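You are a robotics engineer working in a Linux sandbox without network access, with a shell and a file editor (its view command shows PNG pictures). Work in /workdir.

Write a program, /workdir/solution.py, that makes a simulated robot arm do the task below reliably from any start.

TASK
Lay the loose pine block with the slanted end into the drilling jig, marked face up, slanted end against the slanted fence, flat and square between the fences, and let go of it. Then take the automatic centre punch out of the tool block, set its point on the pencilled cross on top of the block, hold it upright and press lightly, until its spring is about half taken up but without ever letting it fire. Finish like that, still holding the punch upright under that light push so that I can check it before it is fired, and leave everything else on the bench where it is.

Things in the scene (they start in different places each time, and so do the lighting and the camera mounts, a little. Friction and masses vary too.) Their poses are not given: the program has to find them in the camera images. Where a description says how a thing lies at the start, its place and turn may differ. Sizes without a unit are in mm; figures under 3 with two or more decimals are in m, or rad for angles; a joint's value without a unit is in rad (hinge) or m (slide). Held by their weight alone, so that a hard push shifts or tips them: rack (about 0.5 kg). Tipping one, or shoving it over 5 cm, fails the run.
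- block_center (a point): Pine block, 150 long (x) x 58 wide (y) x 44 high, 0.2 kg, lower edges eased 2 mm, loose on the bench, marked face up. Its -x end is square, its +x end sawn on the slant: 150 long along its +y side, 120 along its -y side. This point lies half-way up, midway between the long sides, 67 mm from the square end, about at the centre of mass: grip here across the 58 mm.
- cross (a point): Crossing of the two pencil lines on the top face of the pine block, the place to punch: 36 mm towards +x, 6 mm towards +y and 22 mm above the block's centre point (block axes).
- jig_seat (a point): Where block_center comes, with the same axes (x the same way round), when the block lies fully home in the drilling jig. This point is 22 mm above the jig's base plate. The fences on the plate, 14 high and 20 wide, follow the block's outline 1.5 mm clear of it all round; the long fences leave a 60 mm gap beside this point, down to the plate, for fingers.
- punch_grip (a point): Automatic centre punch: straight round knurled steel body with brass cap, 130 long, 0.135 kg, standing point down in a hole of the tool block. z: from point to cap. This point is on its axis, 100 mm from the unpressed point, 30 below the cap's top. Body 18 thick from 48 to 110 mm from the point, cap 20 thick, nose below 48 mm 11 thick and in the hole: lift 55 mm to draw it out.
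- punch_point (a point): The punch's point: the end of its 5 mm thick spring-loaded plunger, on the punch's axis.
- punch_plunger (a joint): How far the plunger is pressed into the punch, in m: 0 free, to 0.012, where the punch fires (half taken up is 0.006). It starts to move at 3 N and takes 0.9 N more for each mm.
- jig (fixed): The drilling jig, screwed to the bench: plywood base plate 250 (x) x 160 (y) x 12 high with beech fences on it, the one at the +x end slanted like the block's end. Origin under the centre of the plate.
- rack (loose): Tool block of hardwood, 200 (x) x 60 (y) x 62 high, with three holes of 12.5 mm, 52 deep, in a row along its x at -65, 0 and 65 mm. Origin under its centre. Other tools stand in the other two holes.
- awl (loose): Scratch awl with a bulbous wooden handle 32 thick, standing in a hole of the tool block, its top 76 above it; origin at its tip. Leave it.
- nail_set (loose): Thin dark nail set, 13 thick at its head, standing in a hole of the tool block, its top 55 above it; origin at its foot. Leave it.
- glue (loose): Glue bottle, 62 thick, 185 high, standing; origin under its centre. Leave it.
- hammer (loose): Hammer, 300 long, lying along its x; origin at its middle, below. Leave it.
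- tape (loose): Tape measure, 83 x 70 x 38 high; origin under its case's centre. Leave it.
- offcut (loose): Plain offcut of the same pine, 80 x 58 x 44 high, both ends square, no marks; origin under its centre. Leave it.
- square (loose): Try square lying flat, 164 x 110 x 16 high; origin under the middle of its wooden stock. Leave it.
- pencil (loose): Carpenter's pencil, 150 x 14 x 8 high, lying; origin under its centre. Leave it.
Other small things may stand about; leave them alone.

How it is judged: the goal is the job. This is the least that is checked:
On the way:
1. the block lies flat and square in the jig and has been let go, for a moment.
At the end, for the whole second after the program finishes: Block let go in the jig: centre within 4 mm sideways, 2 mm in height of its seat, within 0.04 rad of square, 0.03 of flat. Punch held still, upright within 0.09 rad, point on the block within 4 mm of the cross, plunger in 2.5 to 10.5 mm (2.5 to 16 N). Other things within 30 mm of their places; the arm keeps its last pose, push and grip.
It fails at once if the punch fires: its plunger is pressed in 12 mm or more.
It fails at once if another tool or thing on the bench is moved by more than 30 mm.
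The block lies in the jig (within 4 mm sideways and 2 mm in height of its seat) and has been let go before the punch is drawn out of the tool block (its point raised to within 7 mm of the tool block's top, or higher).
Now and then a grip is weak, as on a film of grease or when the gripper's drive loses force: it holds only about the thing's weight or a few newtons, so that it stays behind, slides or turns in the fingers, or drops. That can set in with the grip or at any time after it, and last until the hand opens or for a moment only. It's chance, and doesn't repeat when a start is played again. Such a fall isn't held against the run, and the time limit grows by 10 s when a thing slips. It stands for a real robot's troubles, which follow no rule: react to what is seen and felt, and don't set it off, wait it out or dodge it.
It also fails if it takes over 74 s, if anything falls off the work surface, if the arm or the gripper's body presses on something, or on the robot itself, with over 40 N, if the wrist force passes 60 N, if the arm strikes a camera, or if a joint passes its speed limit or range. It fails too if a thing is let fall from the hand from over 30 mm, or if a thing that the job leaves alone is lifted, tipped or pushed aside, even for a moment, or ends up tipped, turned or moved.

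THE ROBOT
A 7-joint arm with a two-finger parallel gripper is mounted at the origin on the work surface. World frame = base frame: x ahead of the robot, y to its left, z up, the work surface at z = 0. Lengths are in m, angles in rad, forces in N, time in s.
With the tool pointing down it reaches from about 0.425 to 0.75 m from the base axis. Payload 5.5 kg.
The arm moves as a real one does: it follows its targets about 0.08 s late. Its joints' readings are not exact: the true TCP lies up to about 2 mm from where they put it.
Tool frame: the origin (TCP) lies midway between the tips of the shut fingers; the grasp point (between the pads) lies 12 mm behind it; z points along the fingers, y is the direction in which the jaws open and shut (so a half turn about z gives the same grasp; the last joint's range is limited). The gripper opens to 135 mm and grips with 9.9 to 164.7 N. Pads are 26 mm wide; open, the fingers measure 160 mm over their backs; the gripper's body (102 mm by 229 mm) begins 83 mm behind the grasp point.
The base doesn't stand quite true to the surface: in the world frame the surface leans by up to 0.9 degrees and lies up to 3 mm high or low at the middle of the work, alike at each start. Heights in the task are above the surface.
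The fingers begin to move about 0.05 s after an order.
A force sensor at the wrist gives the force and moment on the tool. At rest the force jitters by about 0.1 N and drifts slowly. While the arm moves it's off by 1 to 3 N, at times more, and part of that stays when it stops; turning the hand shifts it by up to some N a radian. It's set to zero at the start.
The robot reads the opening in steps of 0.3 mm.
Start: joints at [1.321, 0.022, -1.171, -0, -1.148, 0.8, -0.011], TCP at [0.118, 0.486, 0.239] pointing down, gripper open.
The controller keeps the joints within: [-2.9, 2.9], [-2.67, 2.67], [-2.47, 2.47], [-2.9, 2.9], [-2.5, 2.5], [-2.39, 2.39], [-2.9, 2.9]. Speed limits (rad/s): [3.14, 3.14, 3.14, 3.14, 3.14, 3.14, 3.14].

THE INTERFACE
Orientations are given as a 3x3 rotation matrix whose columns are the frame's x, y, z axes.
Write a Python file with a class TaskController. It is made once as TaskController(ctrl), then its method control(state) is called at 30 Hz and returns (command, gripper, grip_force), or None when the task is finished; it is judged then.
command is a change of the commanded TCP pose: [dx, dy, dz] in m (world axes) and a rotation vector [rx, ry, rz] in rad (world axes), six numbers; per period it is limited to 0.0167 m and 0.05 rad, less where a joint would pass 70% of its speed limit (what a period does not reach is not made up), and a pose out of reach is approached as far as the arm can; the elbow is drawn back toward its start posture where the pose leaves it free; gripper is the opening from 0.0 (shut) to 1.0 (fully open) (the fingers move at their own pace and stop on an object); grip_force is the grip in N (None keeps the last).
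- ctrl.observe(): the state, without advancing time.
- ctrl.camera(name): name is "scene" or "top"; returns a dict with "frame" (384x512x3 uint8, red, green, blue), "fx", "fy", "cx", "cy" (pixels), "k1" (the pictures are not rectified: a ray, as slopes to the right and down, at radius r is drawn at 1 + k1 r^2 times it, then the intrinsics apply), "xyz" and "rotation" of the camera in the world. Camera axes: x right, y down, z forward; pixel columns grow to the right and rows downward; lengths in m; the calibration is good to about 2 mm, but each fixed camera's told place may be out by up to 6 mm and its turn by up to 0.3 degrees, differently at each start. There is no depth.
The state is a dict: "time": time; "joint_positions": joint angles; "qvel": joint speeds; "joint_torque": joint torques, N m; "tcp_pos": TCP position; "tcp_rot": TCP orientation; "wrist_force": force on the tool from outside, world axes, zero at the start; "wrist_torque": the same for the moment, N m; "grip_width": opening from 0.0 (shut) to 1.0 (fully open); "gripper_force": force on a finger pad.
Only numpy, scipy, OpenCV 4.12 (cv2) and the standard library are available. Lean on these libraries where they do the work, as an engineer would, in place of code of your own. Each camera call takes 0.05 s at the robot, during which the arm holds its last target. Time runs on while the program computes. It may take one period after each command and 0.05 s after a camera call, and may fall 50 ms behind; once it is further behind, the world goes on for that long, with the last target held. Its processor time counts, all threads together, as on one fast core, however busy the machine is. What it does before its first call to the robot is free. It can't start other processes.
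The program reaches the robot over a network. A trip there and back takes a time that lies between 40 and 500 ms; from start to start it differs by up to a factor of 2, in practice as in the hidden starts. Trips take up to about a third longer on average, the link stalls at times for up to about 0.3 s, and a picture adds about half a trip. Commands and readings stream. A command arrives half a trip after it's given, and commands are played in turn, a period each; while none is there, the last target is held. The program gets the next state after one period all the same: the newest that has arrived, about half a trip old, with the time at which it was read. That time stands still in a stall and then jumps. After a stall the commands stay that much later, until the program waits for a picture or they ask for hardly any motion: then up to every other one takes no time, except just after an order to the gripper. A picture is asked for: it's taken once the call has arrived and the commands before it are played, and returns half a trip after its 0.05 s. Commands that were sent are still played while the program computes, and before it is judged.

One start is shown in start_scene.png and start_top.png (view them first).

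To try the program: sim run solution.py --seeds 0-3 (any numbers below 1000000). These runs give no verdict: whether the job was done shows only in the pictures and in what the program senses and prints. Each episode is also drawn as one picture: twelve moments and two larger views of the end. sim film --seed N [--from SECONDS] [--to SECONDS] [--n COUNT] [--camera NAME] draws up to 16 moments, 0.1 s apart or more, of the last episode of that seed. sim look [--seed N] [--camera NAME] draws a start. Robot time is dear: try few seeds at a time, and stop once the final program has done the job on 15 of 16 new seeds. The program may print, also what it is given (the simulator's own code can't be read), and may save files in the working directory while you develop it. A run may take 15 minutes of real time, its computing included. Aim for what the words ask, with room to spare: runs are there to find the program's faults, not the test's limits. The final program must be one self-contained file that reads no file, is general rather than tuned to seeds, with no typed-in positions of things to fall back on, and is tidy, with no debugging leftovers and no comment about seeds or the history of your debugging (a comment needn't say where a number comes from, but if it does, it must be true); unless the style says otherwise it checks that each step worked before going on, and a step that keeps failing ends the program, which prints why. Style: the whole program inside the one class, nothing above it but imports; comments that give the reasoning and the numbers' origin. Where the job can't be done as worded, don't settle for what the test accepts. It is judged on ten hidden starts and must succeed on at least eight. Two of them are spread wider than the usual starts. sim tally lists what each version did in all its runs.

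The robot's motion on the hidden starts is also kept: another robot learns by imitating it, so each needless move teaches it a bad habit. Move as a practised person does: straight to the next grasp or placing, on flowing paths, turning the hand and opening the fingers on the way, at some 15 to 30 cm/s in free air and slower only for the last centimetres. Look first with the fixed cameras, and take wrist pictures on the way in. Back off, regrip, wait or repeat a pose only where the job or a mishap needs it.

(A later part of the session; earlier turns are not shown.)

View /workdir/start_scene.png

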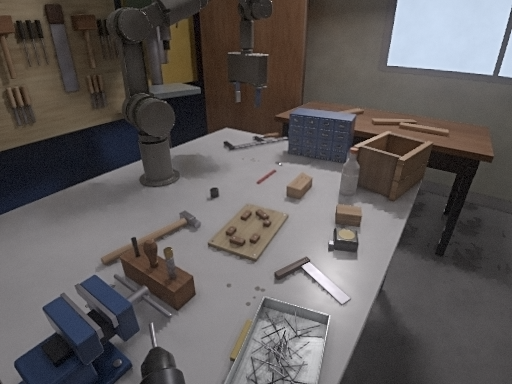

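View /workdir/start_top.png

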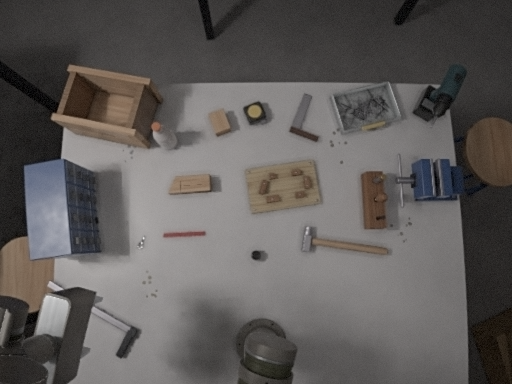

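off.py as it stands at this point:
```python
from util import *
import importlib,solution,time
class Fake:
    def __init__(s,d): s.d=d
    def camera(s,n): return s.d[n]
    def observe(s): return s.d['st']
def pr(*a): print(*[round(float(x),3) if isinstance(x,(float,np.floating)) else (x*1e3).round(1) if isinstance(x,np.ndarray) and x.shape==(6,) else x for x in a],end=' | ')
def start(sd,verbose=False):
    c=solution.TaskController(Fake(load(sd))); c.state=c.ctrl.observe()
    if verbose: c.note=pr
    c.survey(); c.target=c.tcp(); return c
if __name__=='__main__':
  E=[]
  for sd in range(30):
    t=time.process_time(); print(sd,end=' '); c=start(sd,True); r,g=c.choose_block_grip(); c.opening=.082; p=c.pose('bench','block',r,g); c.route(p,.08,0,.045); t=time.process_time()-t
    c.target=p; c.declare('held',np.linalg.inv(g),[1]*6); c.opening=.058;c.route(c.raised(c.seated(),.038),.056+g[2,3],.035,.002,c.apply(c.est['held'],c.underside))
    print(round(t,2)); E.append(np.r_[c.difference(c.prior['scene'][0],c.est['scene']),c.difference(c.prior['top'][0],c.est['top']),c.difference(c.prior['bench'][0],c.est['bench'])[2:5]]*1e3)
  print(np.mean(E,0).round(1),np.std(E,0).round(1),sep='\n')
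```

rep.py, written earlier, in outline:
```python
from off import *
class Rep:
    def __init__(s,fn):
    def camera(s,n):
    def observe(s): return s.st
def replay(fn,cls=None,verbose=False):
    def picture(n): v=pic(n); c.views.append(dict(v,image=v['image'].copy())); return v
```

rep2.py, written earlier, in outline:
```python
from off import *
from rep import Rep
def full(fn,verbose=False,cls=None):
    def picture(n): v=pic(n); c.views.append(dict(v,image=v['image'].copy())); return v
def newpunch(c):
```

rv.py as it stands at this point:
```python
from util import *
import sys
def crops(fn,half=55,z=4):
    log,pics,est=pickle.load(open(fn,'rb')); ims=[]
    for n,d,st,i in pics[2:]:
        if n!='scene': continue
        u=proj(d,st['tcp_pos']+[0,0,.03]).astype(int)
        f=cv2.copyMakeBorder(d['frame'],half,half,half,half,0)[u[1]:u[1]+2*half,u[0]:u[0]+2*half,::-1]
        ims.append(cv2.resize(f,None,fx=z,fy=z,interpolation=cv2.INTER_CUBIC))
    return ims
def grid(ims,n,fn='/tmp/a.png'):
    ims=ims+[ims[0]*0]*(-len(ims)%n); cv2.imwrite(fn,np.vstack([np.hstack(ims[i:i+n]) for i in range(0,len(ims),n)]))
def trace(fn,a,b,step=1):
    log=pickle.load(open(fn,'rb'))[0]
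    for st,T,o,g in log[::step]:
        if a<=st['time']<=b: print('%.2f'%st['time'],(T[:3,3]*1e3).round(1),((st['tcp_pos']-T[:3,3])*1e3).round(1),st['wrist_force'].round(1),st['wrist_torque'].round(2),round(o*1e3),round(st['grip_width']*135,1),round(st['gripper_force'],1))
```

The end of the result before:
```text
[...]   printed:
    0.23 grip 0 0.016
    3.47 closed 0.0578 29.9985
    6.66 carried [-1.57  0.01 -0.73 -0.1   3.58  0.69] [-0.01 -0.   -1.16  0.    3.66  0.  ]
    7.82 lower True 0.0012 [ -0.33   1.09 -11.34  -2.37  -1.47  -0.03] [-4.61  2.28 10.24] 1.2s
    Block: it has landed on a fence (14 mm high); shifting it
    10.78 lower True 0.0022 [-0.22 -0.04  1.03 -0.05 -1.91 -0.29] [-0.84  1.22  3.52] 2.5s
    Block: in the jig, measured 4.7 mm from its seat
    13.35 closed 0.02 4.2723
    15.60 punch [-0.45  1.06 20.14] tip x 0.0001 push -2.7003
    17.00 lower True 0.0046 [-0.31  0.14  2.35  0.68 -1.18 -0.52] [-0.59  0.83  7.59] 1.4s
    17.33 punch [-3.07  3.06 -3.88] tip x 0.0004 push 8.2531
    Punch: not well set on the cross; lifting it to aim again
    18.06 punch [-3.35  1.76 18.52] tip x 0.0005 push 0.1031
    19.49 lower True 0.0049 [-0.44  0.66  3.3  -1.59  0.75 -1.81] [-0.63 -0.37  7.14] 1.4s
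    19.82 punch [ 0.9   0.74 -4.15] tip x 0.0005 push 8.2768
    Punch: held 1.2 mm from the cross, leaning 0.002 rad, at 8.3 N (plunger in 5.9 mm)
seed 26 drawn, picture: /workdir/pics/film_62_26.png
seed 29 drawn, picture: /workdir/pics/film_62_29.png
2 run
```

```bash
cd /workdir && cat > rep4.py <<'E'
from off import *
from rep import Rep
from rep2 import overlay
import sys
def run(fn,ims=None,cls=None,stop=99):
    r=Rep(fn)
    class C(cls or solution.TaskController):
        def picture(s,n):
            if n=='scene' and hasattr(s,'v') and s.v['camera']=='scene': s.dump()
            s.v=super().picture(n); return s.v
        def dump(s):
            k=s.looks; h='hand %d'%k
            if not hasattr(s,'S0'): s.S0=s.seat()
            print(fn,k,'cam',(s.difference(s.prior['scene'][0],s.est['scene'])*1e3).round(1),'hand',(s.difference(np.eye(4),s.est[h])*1e3).round(1),'seat',(s.difference(s.S0,s.seat())*1e3).round(1)[[0,1,2,5]],'blk',(s.difference(s.seat(),s.pose('bench','block'))*1e3).round(1)[[0,1,5]])
            keys=[key for key in s.sightings if key[0]=='scene' and (h in key or k==1 or (k>3 and key==('scene','bench','block')))]
            T=[m for key,m in s.sightings.items() if h in key][0]['chain'][0]
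            if ims is not None:
                if k==1: ims.append(overlay(s,s.v,keys,s.seat()[:3,3],60,5))
                ims.append(overlay(s,s.v,keys,T[:3,3]+[0,0,.06],60,5) if k!=2 else overlay(s,s.v,keys,T[:3,3]+[0,0,.06],100,3))
    c=C(r)
    for l in r.log:
        try:
            if c.control(l[0]) is None: break
        except IndexError: break
    c.dump()
    return c
if __name__=='__main__':
    from rv import grid
    ims=[]
    for f in sys.argv[1:]: run(f'data/{f}.pkl',ims)
    grid(ims[:6],3)
E
python3 rep4.py i29; python3 -c "
from rv import *
trace('data/i29.pkl',6.4,11.1,3)"
```

View /tmp/a.png

```text
data/i29.pkl 1 cam [-2.5 -4.4  0.9 -0.5 -2.3 -2. ] hand [-0.  -0.1 -0.1  0.1 -0.6 -0.5] seat [ 0.  0. -0.  0.] blk [  377.5    53.7 -2356.2]
data/i29.pkl 2 cam [-1.8 -5.7  1.7 -0.8 -2.1 -3.7] hand [-0.1 -0.1  0.3  0.3  0.3  0.5] seat [1.7 0.2 0.  0.6] blk [  377.6    53.7 -2356.4]
Block: it has landed on a fence (14 mm high); shifting it
Block: in the jig, measured 4.7 mm from its seat
data/i29.pkl 3 cam [-1.4 -5.4  2.6 -0.6 -2.  -4.4] hand [ 0.2  0.2 -0.2 -0.9 -0.7 -0.7] seat [ 2.1 -0.2 -0.   1.6] blk [ 1.2  1.7 -0. ]
data/i29.pkl 4 cam [-1.7 -5.5  3.7 -0.5 -1.8 -4.3] hand [ 0.2  0.2 -0.5  0.   0.1 -0.1] seat [ 2.7  0.3 -0.2  0.9] blk [0.3 0.8 1.4]
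Punch: not well set on the cross; lifting it to aim again
data/i29.pkl 5 cam [-2.2 -5.3  3.9 -0.4 -1.4 -4.4] hand [-0.3  0.1 -0.4 -0.3  0.5 -0.2] seat [ 2.6  0.3 -0.2  0.8] blk [0.2 0.7 1.9]
data/i29.pkl 6 cam [-2.6 -5.9  3.7 -0.9 -1.2 -4.5] hand [-0.3 -0.1  0.2 -1.3  0.3 -0.3] seat [ 2.6  0.5 -0.2  0.6] blk [0.3 0.6 2.8]
Punch: held 1.2 mm from the cross, leaning 0.002 rad, at 8.2 N (plunger in 5.8 mm)
data/i29.pkl 7 cam [-3.  -5.9  4.2 -0.8 -0.8 -4.7] hand [-0.2  0.1 -0.3 -0.2  1.  -0.6] seat [ 2.7  0.6 -0.3  0.5] blk [0.  0.3 1.5]
6.44 [431.9 -51.6  70.7] [ 0.7 -1.6  5.2] [ 0.3  0.2 -2.3] [ 0.04 -0.02 -0.01] 0 57.8 30.0
6.75 [432.1 -51.3  68.7] [-0.2 -0.1  3.3] [-0.2 -0.1 -1.3] [0.01 0.02 0.  ] 0 57.8 30.0
6.85 [432.6 -51.   61.3] [-0.7 -0.3 10. ] [ 0.   0.2 -0.5] [-0.01  0.03 -0.01] 0 57.8 30.0
6.95 [432.8 -50.8  56.4] [-0.3 -0.3 10.6] [ 0.5  0.9 -0.1] [-0.01  0.01  0.  ] 0 57.8 30.0
7.05 [432.8 -51.   53.2] [0.  0.3 6.6] [ 0.4  0.5 -1.8] [ 0.    0.01 -0.01] 0 57.8 30.0
7.15 [432.8 -51.2  51.4] [-0.1  0.7  4. ] [ 0.2  0.3 -1.6] [-0.    0.03  0.  ] 0 57.8 30.0
7.25 [432.9 -51.2  50. ] [-0.1  0.5  2.8] [-0.6  0.4 -1.7] [-0.01  0.03 -0.  ] 0 57.8 30.0
7.35 [432.8 -51.2  48.6] [0.1 0.4 2.8] [ 0.2  0.1 -1.3] [-0.01  0.01 -0.01] 0 57.8 30.0
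7.45 [432.8 -51.2  47.2] [0.2 0.3 2.8] [ 0.1  0.5 -1.7] [ 0.    0.02 -0.01] 0 57.8 30.0
7.55 [432.8 -51.2  45.8] [0.1 0.4 2.8] [ 0.1  0.5 -1.2] [-0.01  0.02  0.  ] 0 57.8 30.0
7.65 [432.8 -51.2  44.4] [0.1 0.4 2.8] [-0.3 -0.1 -1.7] [-0.02  0.02 -0.01] 0 57.8 30.0
7.75 [432.9 -51.3  43.4] [-0.5  0.5  2.5] [-3.4 -0.2  4.3] [-0.18  0.71 -0.17] 0 57.8 30.0
7.85 [432.9 -51.2  43.4] [-1.1  0.5  1.4] [-4.2  5.1  9.3] [ 0.72  0.95 -0.19] 0 57.8 30.0
7.95 [432.1 -50.4  45.2] [-0.4 -0.2 -0.8] [-4.9  7.5 10.4] [ 1.33  1.08 -0.21] 0 57.8 30.0
8.05 [431.1 -49.4  47.5] [ 0.5 -1.2 -3.2] [-4.9  7.3 10.7] [ 1.3   1.12 -0.22] 0 57.8 30.0
8.15 [430.1 -48.3  49.8] [ 1.6 -2.2 -5.5] [-5.4  3.   9.7] [ 0.15  1.22 -0.27] 0 57.8 30.0
8.25 [429.6 -47.8  51. ] [ 2.1 -2.7 -6.7] [-5.3  3.   9. ] [ 0.14  1.25 -0.27] 0 57.8 30.0
8.35 [429.6 -47.8  50.1] [ 1.8 -2.7 -5. ] [-0.3 -0.5 -1.7] [-0.02 -0.01  0.01] 0 57.8 30.0
8.45 [429.6 -47.8  48.7] [ 1.1 -2.4 -2.4] [ 0.3  0.2 -1.5] [0.01 0.03 0.  ] 0 57.8 30.0
8.55 [429.4 -47.5  47.3] [ 1.6 -1.9 -0.2] [ 0.2  0.3 -1.3] [-0.01 -0.08 -0.  ] 0 57.8 30.0
8.65 [429.1 -47.5  45.9] [ 1.5 -0.7  1.6] [-0.1  0.3 -2.4] [-0.02  0.02  0.  ] 0 57.8 30.0
8.75 [428.9 -47.8  44.5] [2.2 0.3 3.7] [ 0.1 -0.1 -1.6] [0.01 0.01 0.01] 0 57.8 30.0
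8.85 [429.  -48.1  43.1] [1.2 0.9 4.5] [ 0.2 -0.3 -0.5] [-0.01  0.02 -0.01] 0 57.8 30.0
8.88 [429.4 -48.3  42.5] [0.3 1.1 4.6] [ 0.2 -0.4 -1.2] [-0.02  0.01 -0.  ] 0 57.8 30.0
8.88 [429.6 -48.3  42.5] [0.1 1.1 4.6] [ 0.2 -0.4 -1.2] [-0.02  0.01 -0.  ] 0 57.8 30.0
9.16 [430.5 -48.5  41.9] [-2.5  1.5  3.2] [ 3.7 -0.6  6.2] [ 0.01 -0.81 -0.08] 0 57.8 30.0
9.25 [430.7 -48.5  41.8] [-2.6  1.5  3.2] [2.4 0.  3.5] [ 0.05 -0.55 -0.05] 0 57.8 30.0
9.35 [430.6 -48.5  40.8] [-2.1  1.5  4. ] [ 0.2  0.2 -1.2] [ 0.01 -0.02 -0.01] 0 57.8 30.0
9.45 [430.2 -48.5  40.2] [-0.7  1.3  4.6] [-0.  -0.4 -0.9] [-0.01  0.01 -0.  ] 0 57.8 30.0
9.55 [429.7 -48.4  39.4] [0.5 1.2 4.5] [-0.1  0.1 -1.9] [-0.01 -0.02 -0.01] 0 57.8 30.0
9.65 [429.4 -48.4  38.2] [1.  1.1 3.9] [ 0.3 -0.6 -1.5] [-0.02  0.    0.  ] 0 57.8 30.0
9.75 [429.5 -48.4  37.3] [0.4 1.2 3.7] [ 0.   0.6 -1.2] [-0.02 -0.   -0.  ] 0 57.8 30.0
9.85 [429.8 -48.5  36.4] [-0.3  1.3  3.1] [-0.1  0.4 -1.5] [-0.01  0.    0.  ] 0 57.8 30.0
9.94 [429.9 -48.5  35.7] [-0.3  1.4  2.7] [ 0.1  0.7 -1.4] [-0.01  0.03  0.  ] 0 57.8 30.0
10.05 [429.8 -48.5  35.1] [-0.   1.4  2.2] [ 0.1 -0.  -1.3] [-0.01  0.01 -0.01] 0 57.8 30.0
10.16 [429.7 -48.5  34.5] [0.4 1.3 1.9] [ 0.3  0.6 -1.6] [-0.01  0.01 -0.01] 0 57.8 30.0
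10.25 [429.6 -48.5  33.9] [0.4 1.3 2. ] [ 0.2  0.3 -1.5] [-0.02  0.01 -0.01] 0 57.8 30.0
10.35 [429.6 -48.5  33.3] [0.3 1.  2. ] [-0.  -0.  -1.1] [-0.02  0.02  0.01] 0 57.8 30.0
10.45 [429.7 -48.3  32.7] [0.1 0.6 2. ] [ 0.2  0.  -1.3] [-0.02  0.02 -0.  ] 0 57.8 30.0
10.55 [429.7 -48.2  32.1] [0.1 0.4 2.1] [ 0.1 -0.  -1.4] [-0.01  0.02  0.  ] 0 57.8 30.0
10.65 [429.7 -48.2  31.5] [0.2 0.3 2.1] [-0.1  0.1 -1.7] [-0.02 -0.   -0.01] 0 57.8 30.0
10.75 [429.7 -48.2  30.9] [0.1 0.4 1.9] [-0.4  0.1 -1.2] [-0.02  0.02  0.01] 0 57.8 30.0
10.86 [429.7 -48.2  30.9] [0.1 0.4 1.6] [-2.5  2.5 10.8] [ 0.21  0.48 -0.02] 82 57.8 30.0
10.95 [429.7 -48.2  30.9] [0.1 0.4 1.6] [-4.8  2.9 18. ] [ 0.32  0.95 -0.01] 82 57.8 30.0
11.05 [429.7 -48.2  31.4] [0.5 0.3 0.5] [0.3 0.2 0.1] [ 0.01 -0.02 -0.  ] 82 67.2 0.0
```

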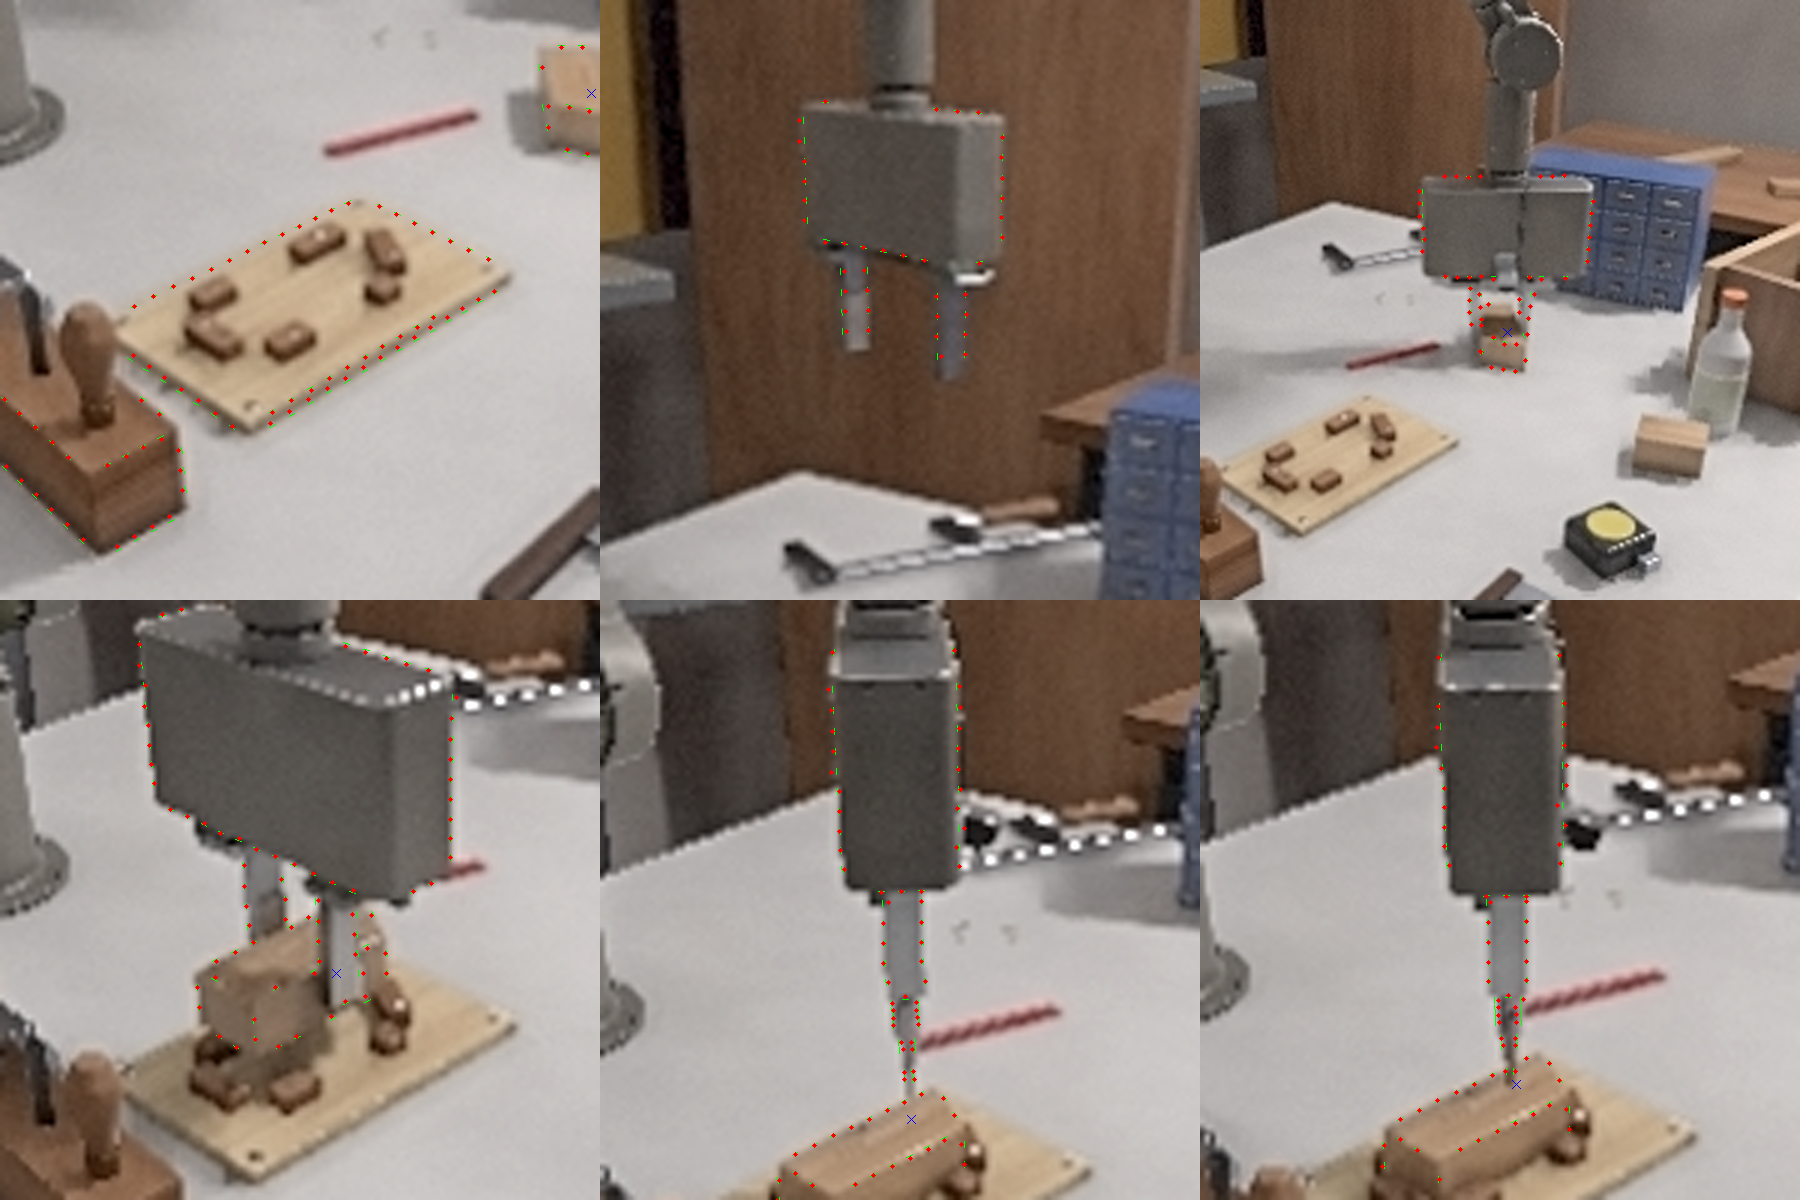

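```bash
cd /workdir && python3 -c "
from rv import *
log=pickle.load(open('data/i29.pkl','rb'))[0]
for st,T,o,g in log[::2]:
    if 15.3<st['time']<19.9 or 12.9<st['time']<13.8: print('%.2f'%st['time'],(T[:3,3]*1e3).round(1),((st['tcp_pos']-T[:3,3])*1e3).round(1),st['wrist_force'].round(1),st['joint_positions'].round(4),round(st['grip_width']*135,1))
"
```

```text
12.95 [ 343.3 -247.3  104.5] [-1.4  2.6 28.7] [-0.1  0.3 -0.1] [-0.6293 -0.2323 -1.6123 -0.0043 -1.2098  0.5419 -2.0369] 41.9
13.02 [ 343.4 -247.3  104. ] [-1.3  2.5 19. ] [-1.1 -1.   0.1] [-0.6293 -0.2322 -1.6339 -0.0043 -1.2039  0.5252 -2.0369] 41.9
13.08 [ 343.4 -247.3  104. ] [-0.7  2.  10.8] [-0.1 -0.9 -0.5] [-0.6295 -0.2322 -1.6515 -0.0043 -1.1982  0.511  -2.0371] 41.9
13.15 [ 343.4 -247.3  104. ] [-0.1  1.2  5.8] [-0.   0.  -1.5] [-0.63   -0.2322 -1.6623 -0.0043 -1.194   0.5018 -2.0372] 41.9
13.22 [ 343.4 -247.3  104. ] [0.2 0.8 3.8] [-0.2 -0.5 -0.8] [-0.6303 -0.2322 -1.6667 -0.0043 -1.192   0.4982 -2.0373] 41.3
13.28 [ 343.4 -247.3  104. ] [0.5 0.5 3.4] [-0. -0.  0.] [-0.6305 -0.2323 -1.6677 -0.0043 -1.1912  0.4972 -2.0373] 32.5
13.35 [ 343.4 -247.3  104.1] [0.4 0.5 2.8] [ 0.7 -0.4  0.6] [-0.6307 -0.2313 -1.6679 -0.0043 -1.1909  0.497  -2.0374] 20.0
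13.42 [ 343.3 -247.3  105.5] [0.4 0.2 1.1] [-1.1  3.2 18.3] [-0.6307 -0.2306 -1.6681 -0.0048 -1.1904  0.4968 -2.0374] 17.8
13.48 [ 343.3 -247.3  110.4] [ 0.4  0.1 -3.8] [-1.5  3.2 19.6] [-0.6307 -0.2306 -1.6681 -0.0048 -1.1904  0.4968 -2.0374] 17.8
13.55 [ 343.2 -247.1  119.3] [  0.5  -0.  -12.7] [-1.6  3.2 19.6] [-0.6307 -0.2306 -1.6681 -0.0048 -1.1904  0.4968 -2.0374] 17.8
13.61 [ 343.1 -247.   130.6] [  0.6  -0.2 -24. ] [-1.4  3.1 19.5] [-0.6307 -0.2306 -1.668  -0.0048 -1.1904  0.4968 -2.0374] 17.8
13.68 [ 343.  -246.8  142.5] [  1.9  -1.2 -34.1] [-1.6  0.3 -4.4] [-0.6307 -0.2305 -1.6643 -0.0048 -1.1905  0.4974 -2.0374] 17.8
13.75 [ 342.9 -246.7  154.2] [  2.7  -1.9 -38.3] [ 0.9 -1.6 -2.9] [-0.6308 -0.2305 -1.6484 -0.0048 -1.1937  0.5093 -2.0374] 17.8
15.35 [428.8 -13.2 161.5] [-1.9 -0.9  6.9] [-0.2 -1.7 -1.4] [-0.0312 -0.2085 -1.5189 -0.0121 -1.2169  0.6072 -0.7379] 17.8
15.42 [428.8 -13.2 161.5] [-1.2 -1.   4. ] [ 0.8 -0.9 -1.5] [-0.0304 -0.2082 -1.5248 -0.0128 -1.2154  0.6015 -0.7369] 17.8
15.71 [427.9 -14.2 159.9] [0.6 0.7 2.7] [ 0.  -1.2 -1.4] [-0.028  -0.2067 -1.5297 -0.0137 -1.2137  0.5959 -0.7358] 17.8
15.78 [427.1 -15.3 158. ] [1.5 1.9 4.4] [ 1.1 -1.2 -1.1] [-0.0277 -0.2066 -1.5302 -0.0136 -1.2135  0.5954 -0.7357] 17.8
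15.82 [426.2 -16.4 156.1] [2.1 3.1 5.6] [ 0.9 -1.3 -0.7] [-0.0275 -0.2064 -1.5315 -0.0136 -1.2135  0.5947 -0.7358] 17.8
15.89 [426.  -16.9 154.1] [1.6 2.9 5.7] [-0.  -0.9 -1.1] [-0.0274 -0.2059 -1.5348 -0.0148 -1.2135  0.593  -0.7357] 17.8
15.97 [425.9 -17.1 152.4] [0.6 1.7 5.2] [ 0.5 -1.3 -0.9] [-0.0274 -0.2052 -1.539  -0.0177 -1.2135  0.5907 -0.7357] 17.8
16.03 [426.2 -16.9 150.8] [-0.3  0.7  4.6] [ 0.2 -1.4 -1.7] [-0.0274 -0.2051 -1.5433 -0.0191 -1.2134  0.5879 -0.7358] 17.8
16.10 [426.5 -16.8 149.4] [-0.8  0.5  3.9] [-0.6 -0.9 -1.6] [-0.0274 -0.2051 -1.5477 -0.0192 -1.2127  0.5847 -0.7357] 17.8
16.17 [426.5 -16.7 148.2] [-0.4  0.5  3.6] [ 0.2 -1.2 -1.6] [-0.0274 -0.2051 -1.551  -0.0192 -1.2114  0.5818 -0.7358] 17.8
16.23 [426.3 -16.7 147.2] [0.2 0.4 3.6] [ 0.5 -0.9 -1.2] [-0.0274 -0.2051 -1.5532 -0.0192 -1.2105  0.5798 -0.7358] 17.8
16.29 [426.2 -16.7 146.3] [0.5 0.4 3.5] [ 0.6 -1.2 -1.4] [-0.0274 -0.2051 -1.5556 -0.0192 -1.2098  0.5777 -0.7358] 17.8
16.37 [426.1 -16.7 145.4] [0.5 0.4 2.9] [ 0.2 -1.1 -0.9] [-0.0274 -0.2051 -1.5584 -0.0192 -1.2093  0.5755 -0.7357] 17.8
16.43 [426.2 -16.7 144.6] [0.2 0.4 2.6] [-0.2 -1.  -1.3] [-0.0274 -0.2051 -1.5608 -0.0192 -1.2092  0.5738 -0.7358] 17.8
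16.50 [426.3 -16.7 143.8] [-0.1  0.5  2.4] [ 0.2 -0.5 -1.3] [-0.0274 -0.2051 -1.5629 -0.0192 -1.209   0.5723 -0.7362] 17.8
16.57 [426.4 -16.7 143. ] [-0.2  0.5  2.4] [ 0.1 -0.3  2.3] [-0.0274 -0.2051 -1.5645 -0.0192 -1.2086  0.571  -0.7367] 17.8
16.63 [426.4 -16.8 142.2] [-0.   0.5  2.6] [-0.2 -0.6  2.7] [-0.0274 -0.2051 -1.5658 -0.0192 -1.2081  0.57   -0.7367] 17.8
16.69 [426.3 -16.8 141.4] [0.1 0.5 2.9] [-0.8 -0.8  2.6] [-0.0274 -0.2051 -1.567  -0.0192 -1.2077  0.5689 -0.7367] 17.8
16.77 [426.3 -16.8 140.6] [0.2 0.5 2.8] [-0.4 -1.3  3.7] [-0.0274 -0.2051 -1.5688 -0.0192 -1.2073  0.5674 -0.7367] 17.8
16.83 [426.3 -16.8 139.8] [0.2 0.5 2.8] [-0.1 -0.8  4. ] [-0.0274 -0.2051 -1.5705 -0.0192 -1.2069  0.5661 -0.7368] 17.8
16.91 [426.3 -16.8 139. ] [0.2 0.5 2.6] [-0.4 -0.9  5.5] [-0.0274 -0.2051 -1.5725 -0.0192 -1.2065  0.5645 -0.7367] 17.8
16.96 [426.3 -16.8 138.2] [0.2 0.5 2.8] [-0.5 -0.8  5.4] [-0.0274 -0.2051 -1.5738 -0.0192 -1.2062  0.5635 -0.7368] 17.8
17.03 [426.3 -16.8 138.2] [0.2 0.6 2. ] [-0.5 -0.3  6.1] [-0.0274 -0.2051 -1.5757 -0.0192 -1.2058  0.562  -0.7367] 17.8
17.10 [426.3 -16.8 138.2] [0.2 0.5 1.2] [-0.7 -0.5  6.9] [-0.0274 -0.2051 -1.5773 -0.0192 -1.2054  0.5608 -0.7367] 17.8
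17.17 [426.3 -16.8 138.2] [0.2 0.5 0.9] [-0.3 -0.7  7. ] [-0.0274 -0.2051 -1.5779 -0.0193 -1.2052  0.5603 -0.7367] 17.8
17.44 [426.3 -16.8 138.9] [0.2 0.5 0.2] [-0.6 -0.6  6.8] [-0.0274 -0.2051 -1.5781 -0.0192 -1.2052  0.5602 -0.7367] 17.8
17.51 [426.3 -16.8 142. ] [ 0.2  0.5 -2.9] [-0.6 -0.7  6.9] [-0.0274 -0.2051 -1.578  -0.0193 -1.2052  0.5602 -0.7367] 17.8
17.57 [426.2 -16.7 146.6] [ 0.2  0.4 -7.6] [-0.5 -0.7  7. ] [-0.0274 -0.2051 -1.578  -0.0192 -1.2052  0.5602 -0.7367] 17.8
17.65 [426.2 -16.7 151.4] [  0.3   0.4 -12.3] [-2.2 -0.7  5.2] [-0.0274 -0.2051 -1.5778 -0.0192 -1.2053  0.5602 -0.7372] 17.8
17.71 [426.1 -16.6 156.2] [  2.2   0.2 -15. ] [-0.5 -0.7  4.4] [-0.0275 -0.2051 -1.5736 -0.0192 -1.2052  0.5604 -0.7375] 17.8
17.77 [426.1 -16.5 160.4] [  3.8   0.2 -14.3] [ 0.9 -1.2 -1.7] [-0.0274 -0.2051 -1.5637 -0.0192 -1.2052  0.5671 -0.7375] 17.8
17.84 [426.1 -16.5 162.1] [  3.    0.2 -10.5] [ 0.6 -1.2 -2.2] [-0.0274 -0.2051 -1.5521 -0.0192 -1.2079  0.5779 -0.7375] 17.8
17.92 [426.1 -16.5 162.2] [ 1.8  0.2 -4.8] [ 0.5 -0.8 -0.2] [-0.0274 -0.2051 -1.5394 -0.0192 -1.212   0.5889 -0.7375] 17.8
18.19 [427.2 -15.5 160.6] [-0.3 -0.7  1.9] [-0.  -1.3 -1.6] [-0.0274 -0.2051 -1.5284 -0.0192 -1.2159  0.5978 -0.7375] 17.8
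18.26 [428.2 -14.5 158.7] [-1.6 -1.7  3.7] [-0.1 -1.3 -1.9] [-0.0274 -0.2044 -1.5282 -0.0192 -1.2161  0.5981 -0.7375] 17.8
18.32 [429.3 -13.5 156.7] [-2.7 -2.7  5.5] [ 0.2 -1.1 -1.8] [-0.0274 -0.2042 -1.5282 -0.0192 -1.216   0.5981 -0.7375] 17.8
18.39 [429.8 -13.1 154.8] [-3.2 -3.1  7.5] [-0.  -1.1 -1.5] [-0.0274 -0.2042 -1.5282 -0.0192 -1.2161  0.5981 -0.7375] 17.8
18.46 [430.3 -12.6 153.7] [-4.4 -3.6  7.2] [ 0.  -0.3 -0.8] [-0.0274 -0.2042 -1.5309 -0.0192 -1.2161  0.5969 -0.7375] 17.8
18.52 [430.6 -12.4 152.1] [-4.  -3.9  6.6] [ 0.3 -0.9 -2.2] [-0.0274 -0.2042 -1.5357 -0.0192 -1.2153  0.5913 -0.7365] 17.8
18.60 [430.4 -12.3 150.7] [-1.9 -3.6  5.8] [ 0.8 -1.3 -0.3] [-0.0274 -0.2028 -1.5393 -0.0184 -1.2122  0.5867 -0.734 ] 17.8
18.66 [429.9 -12.4 149.4] [-0.5 -2.4  5.3] [ 0.1 -1.2 -0.8] [-0.0268 -0.2021 -1.5425 -0.0169 -1.2102  0.5836 -0.733 ] 17.8
18.73 [429.5 -12.9 148.3] [ 0.2 -1.1  4.5] [ 0.1 -1.1 -1. ] [-0.026  -0.2019 -1.5466 -0.0159 -1.2089  0.5803 -0.7322] 17.8
18.79 [429.4 -13.3 147.3] [-0.1 -0.2  3.3] [ 0.6 -1.2 -1.5] [-0.0255 -0.2018 -1.5509 -0.0154 -1.2085  0.5772 -0.732 ] 17.8
18.86 [429.6 -13.6 146.5] [-0.7  0.2  2.2] [ 0.7 -1.1 -0.9] [-0.0255 -0.2019 -1.5549 -0.0152 -1.2083  0.5744 -0.7319] 17.8
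18.93 [429.8 -13.8 145.7] [-1.2  0.5  1.5] [ 0.1 -1.5 -1.2] [-0.0255 -0.2019 -1.558  -0.015  -1.208   0.5722 -0.7319] 17.8
18.99 [429.8 -13.9 144.9] [-1.1  0.8  1.3] [ 0.1 -0.9 -1.3] [-0.0255 -0.2018 -1.5601 -0.0148 -1.2073  0.5704 -0.7319] 17.8
19.06 [429.7 -14.  144.1] [-0.6  0.9  1.5] [ 0.  -0.3  1. ] [-0.0255 -0.2019 -1.5615 -0.0147 -1.2065  0.5691 -0.732 ] 17.8
19.12 [429.6 -14.1 143.3] [-0.3  1.   1.8] [-0.1 -0.6  2.5] [-0.0255 -0.2019 -1.5628 -0.0146 -1.2059  0.568  -0.732 ] 17.8
19.20 [429.5 -14.2 142.5] [-0.1  1.2  1.6] [-0.9 -0.9  3.2] [-0.0255 -0.2019 -1.5647 -0.0145 -1.2054  0.5663 -0.7335] 17.8
19.26 [429.5 -14.2 141.7] [-0.1  1.2  1.6] [-0.3 -1.1  3.6] [-0.0255 -0.2019 -1.5664 -0.0145 -1.2051  0.5649 -0.7338] 17.8
19.32 [429.5 -14.2 140.9] [-0.1  1.2  1.5] [-0.4 -0.8  4. ] [-0.0255 -0.2019 -1.5683 -0.0145 -1.2048  0.5634 -0.7343] 17.8
19.40 [429.5 -14.3 140.1] [-0.2  1.3  1.3] [-0.3 -1.   5.1] [-0.0255 -0.2019 -1.5704 -0.0144 -1.2044  0.5618 -0.7347] 17.8
19.46 [429.5 -14.3 139.3] [-0.2  1.3  1.4] [-0.3 -1.2  5.6] [-0.0255 -0.2019 -1.5719 -0.0144 -1.204   0.5606 -0.7349] 17.8
19.53 [429.5 -14.3 139.3] [-0.2  1.3  0.5] [-0.5 -1.4  6.5] [-0.0255 -0.2019 -1.5738 -0.0144 -1.2036  0.5592 -0.735 ] 17.8
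19.59 [429.5 -14.3 139.3] [-0.1  1.4 -0.1] [-0.4 -1.2  6.7] [-0.0255 -0.2019 -1.5751 -0.0144 -1.2032  0.5581 -0.735 ] 17.8
19.66 [429.5 -14.3 139.3] [-0.1  1.3 -0.4] [-0.5 -1.3  7.3] [-0.0255 -0.2019 -1.5758 -0.0144 -1.203   0.5576 -0.735 ] 17.8
```

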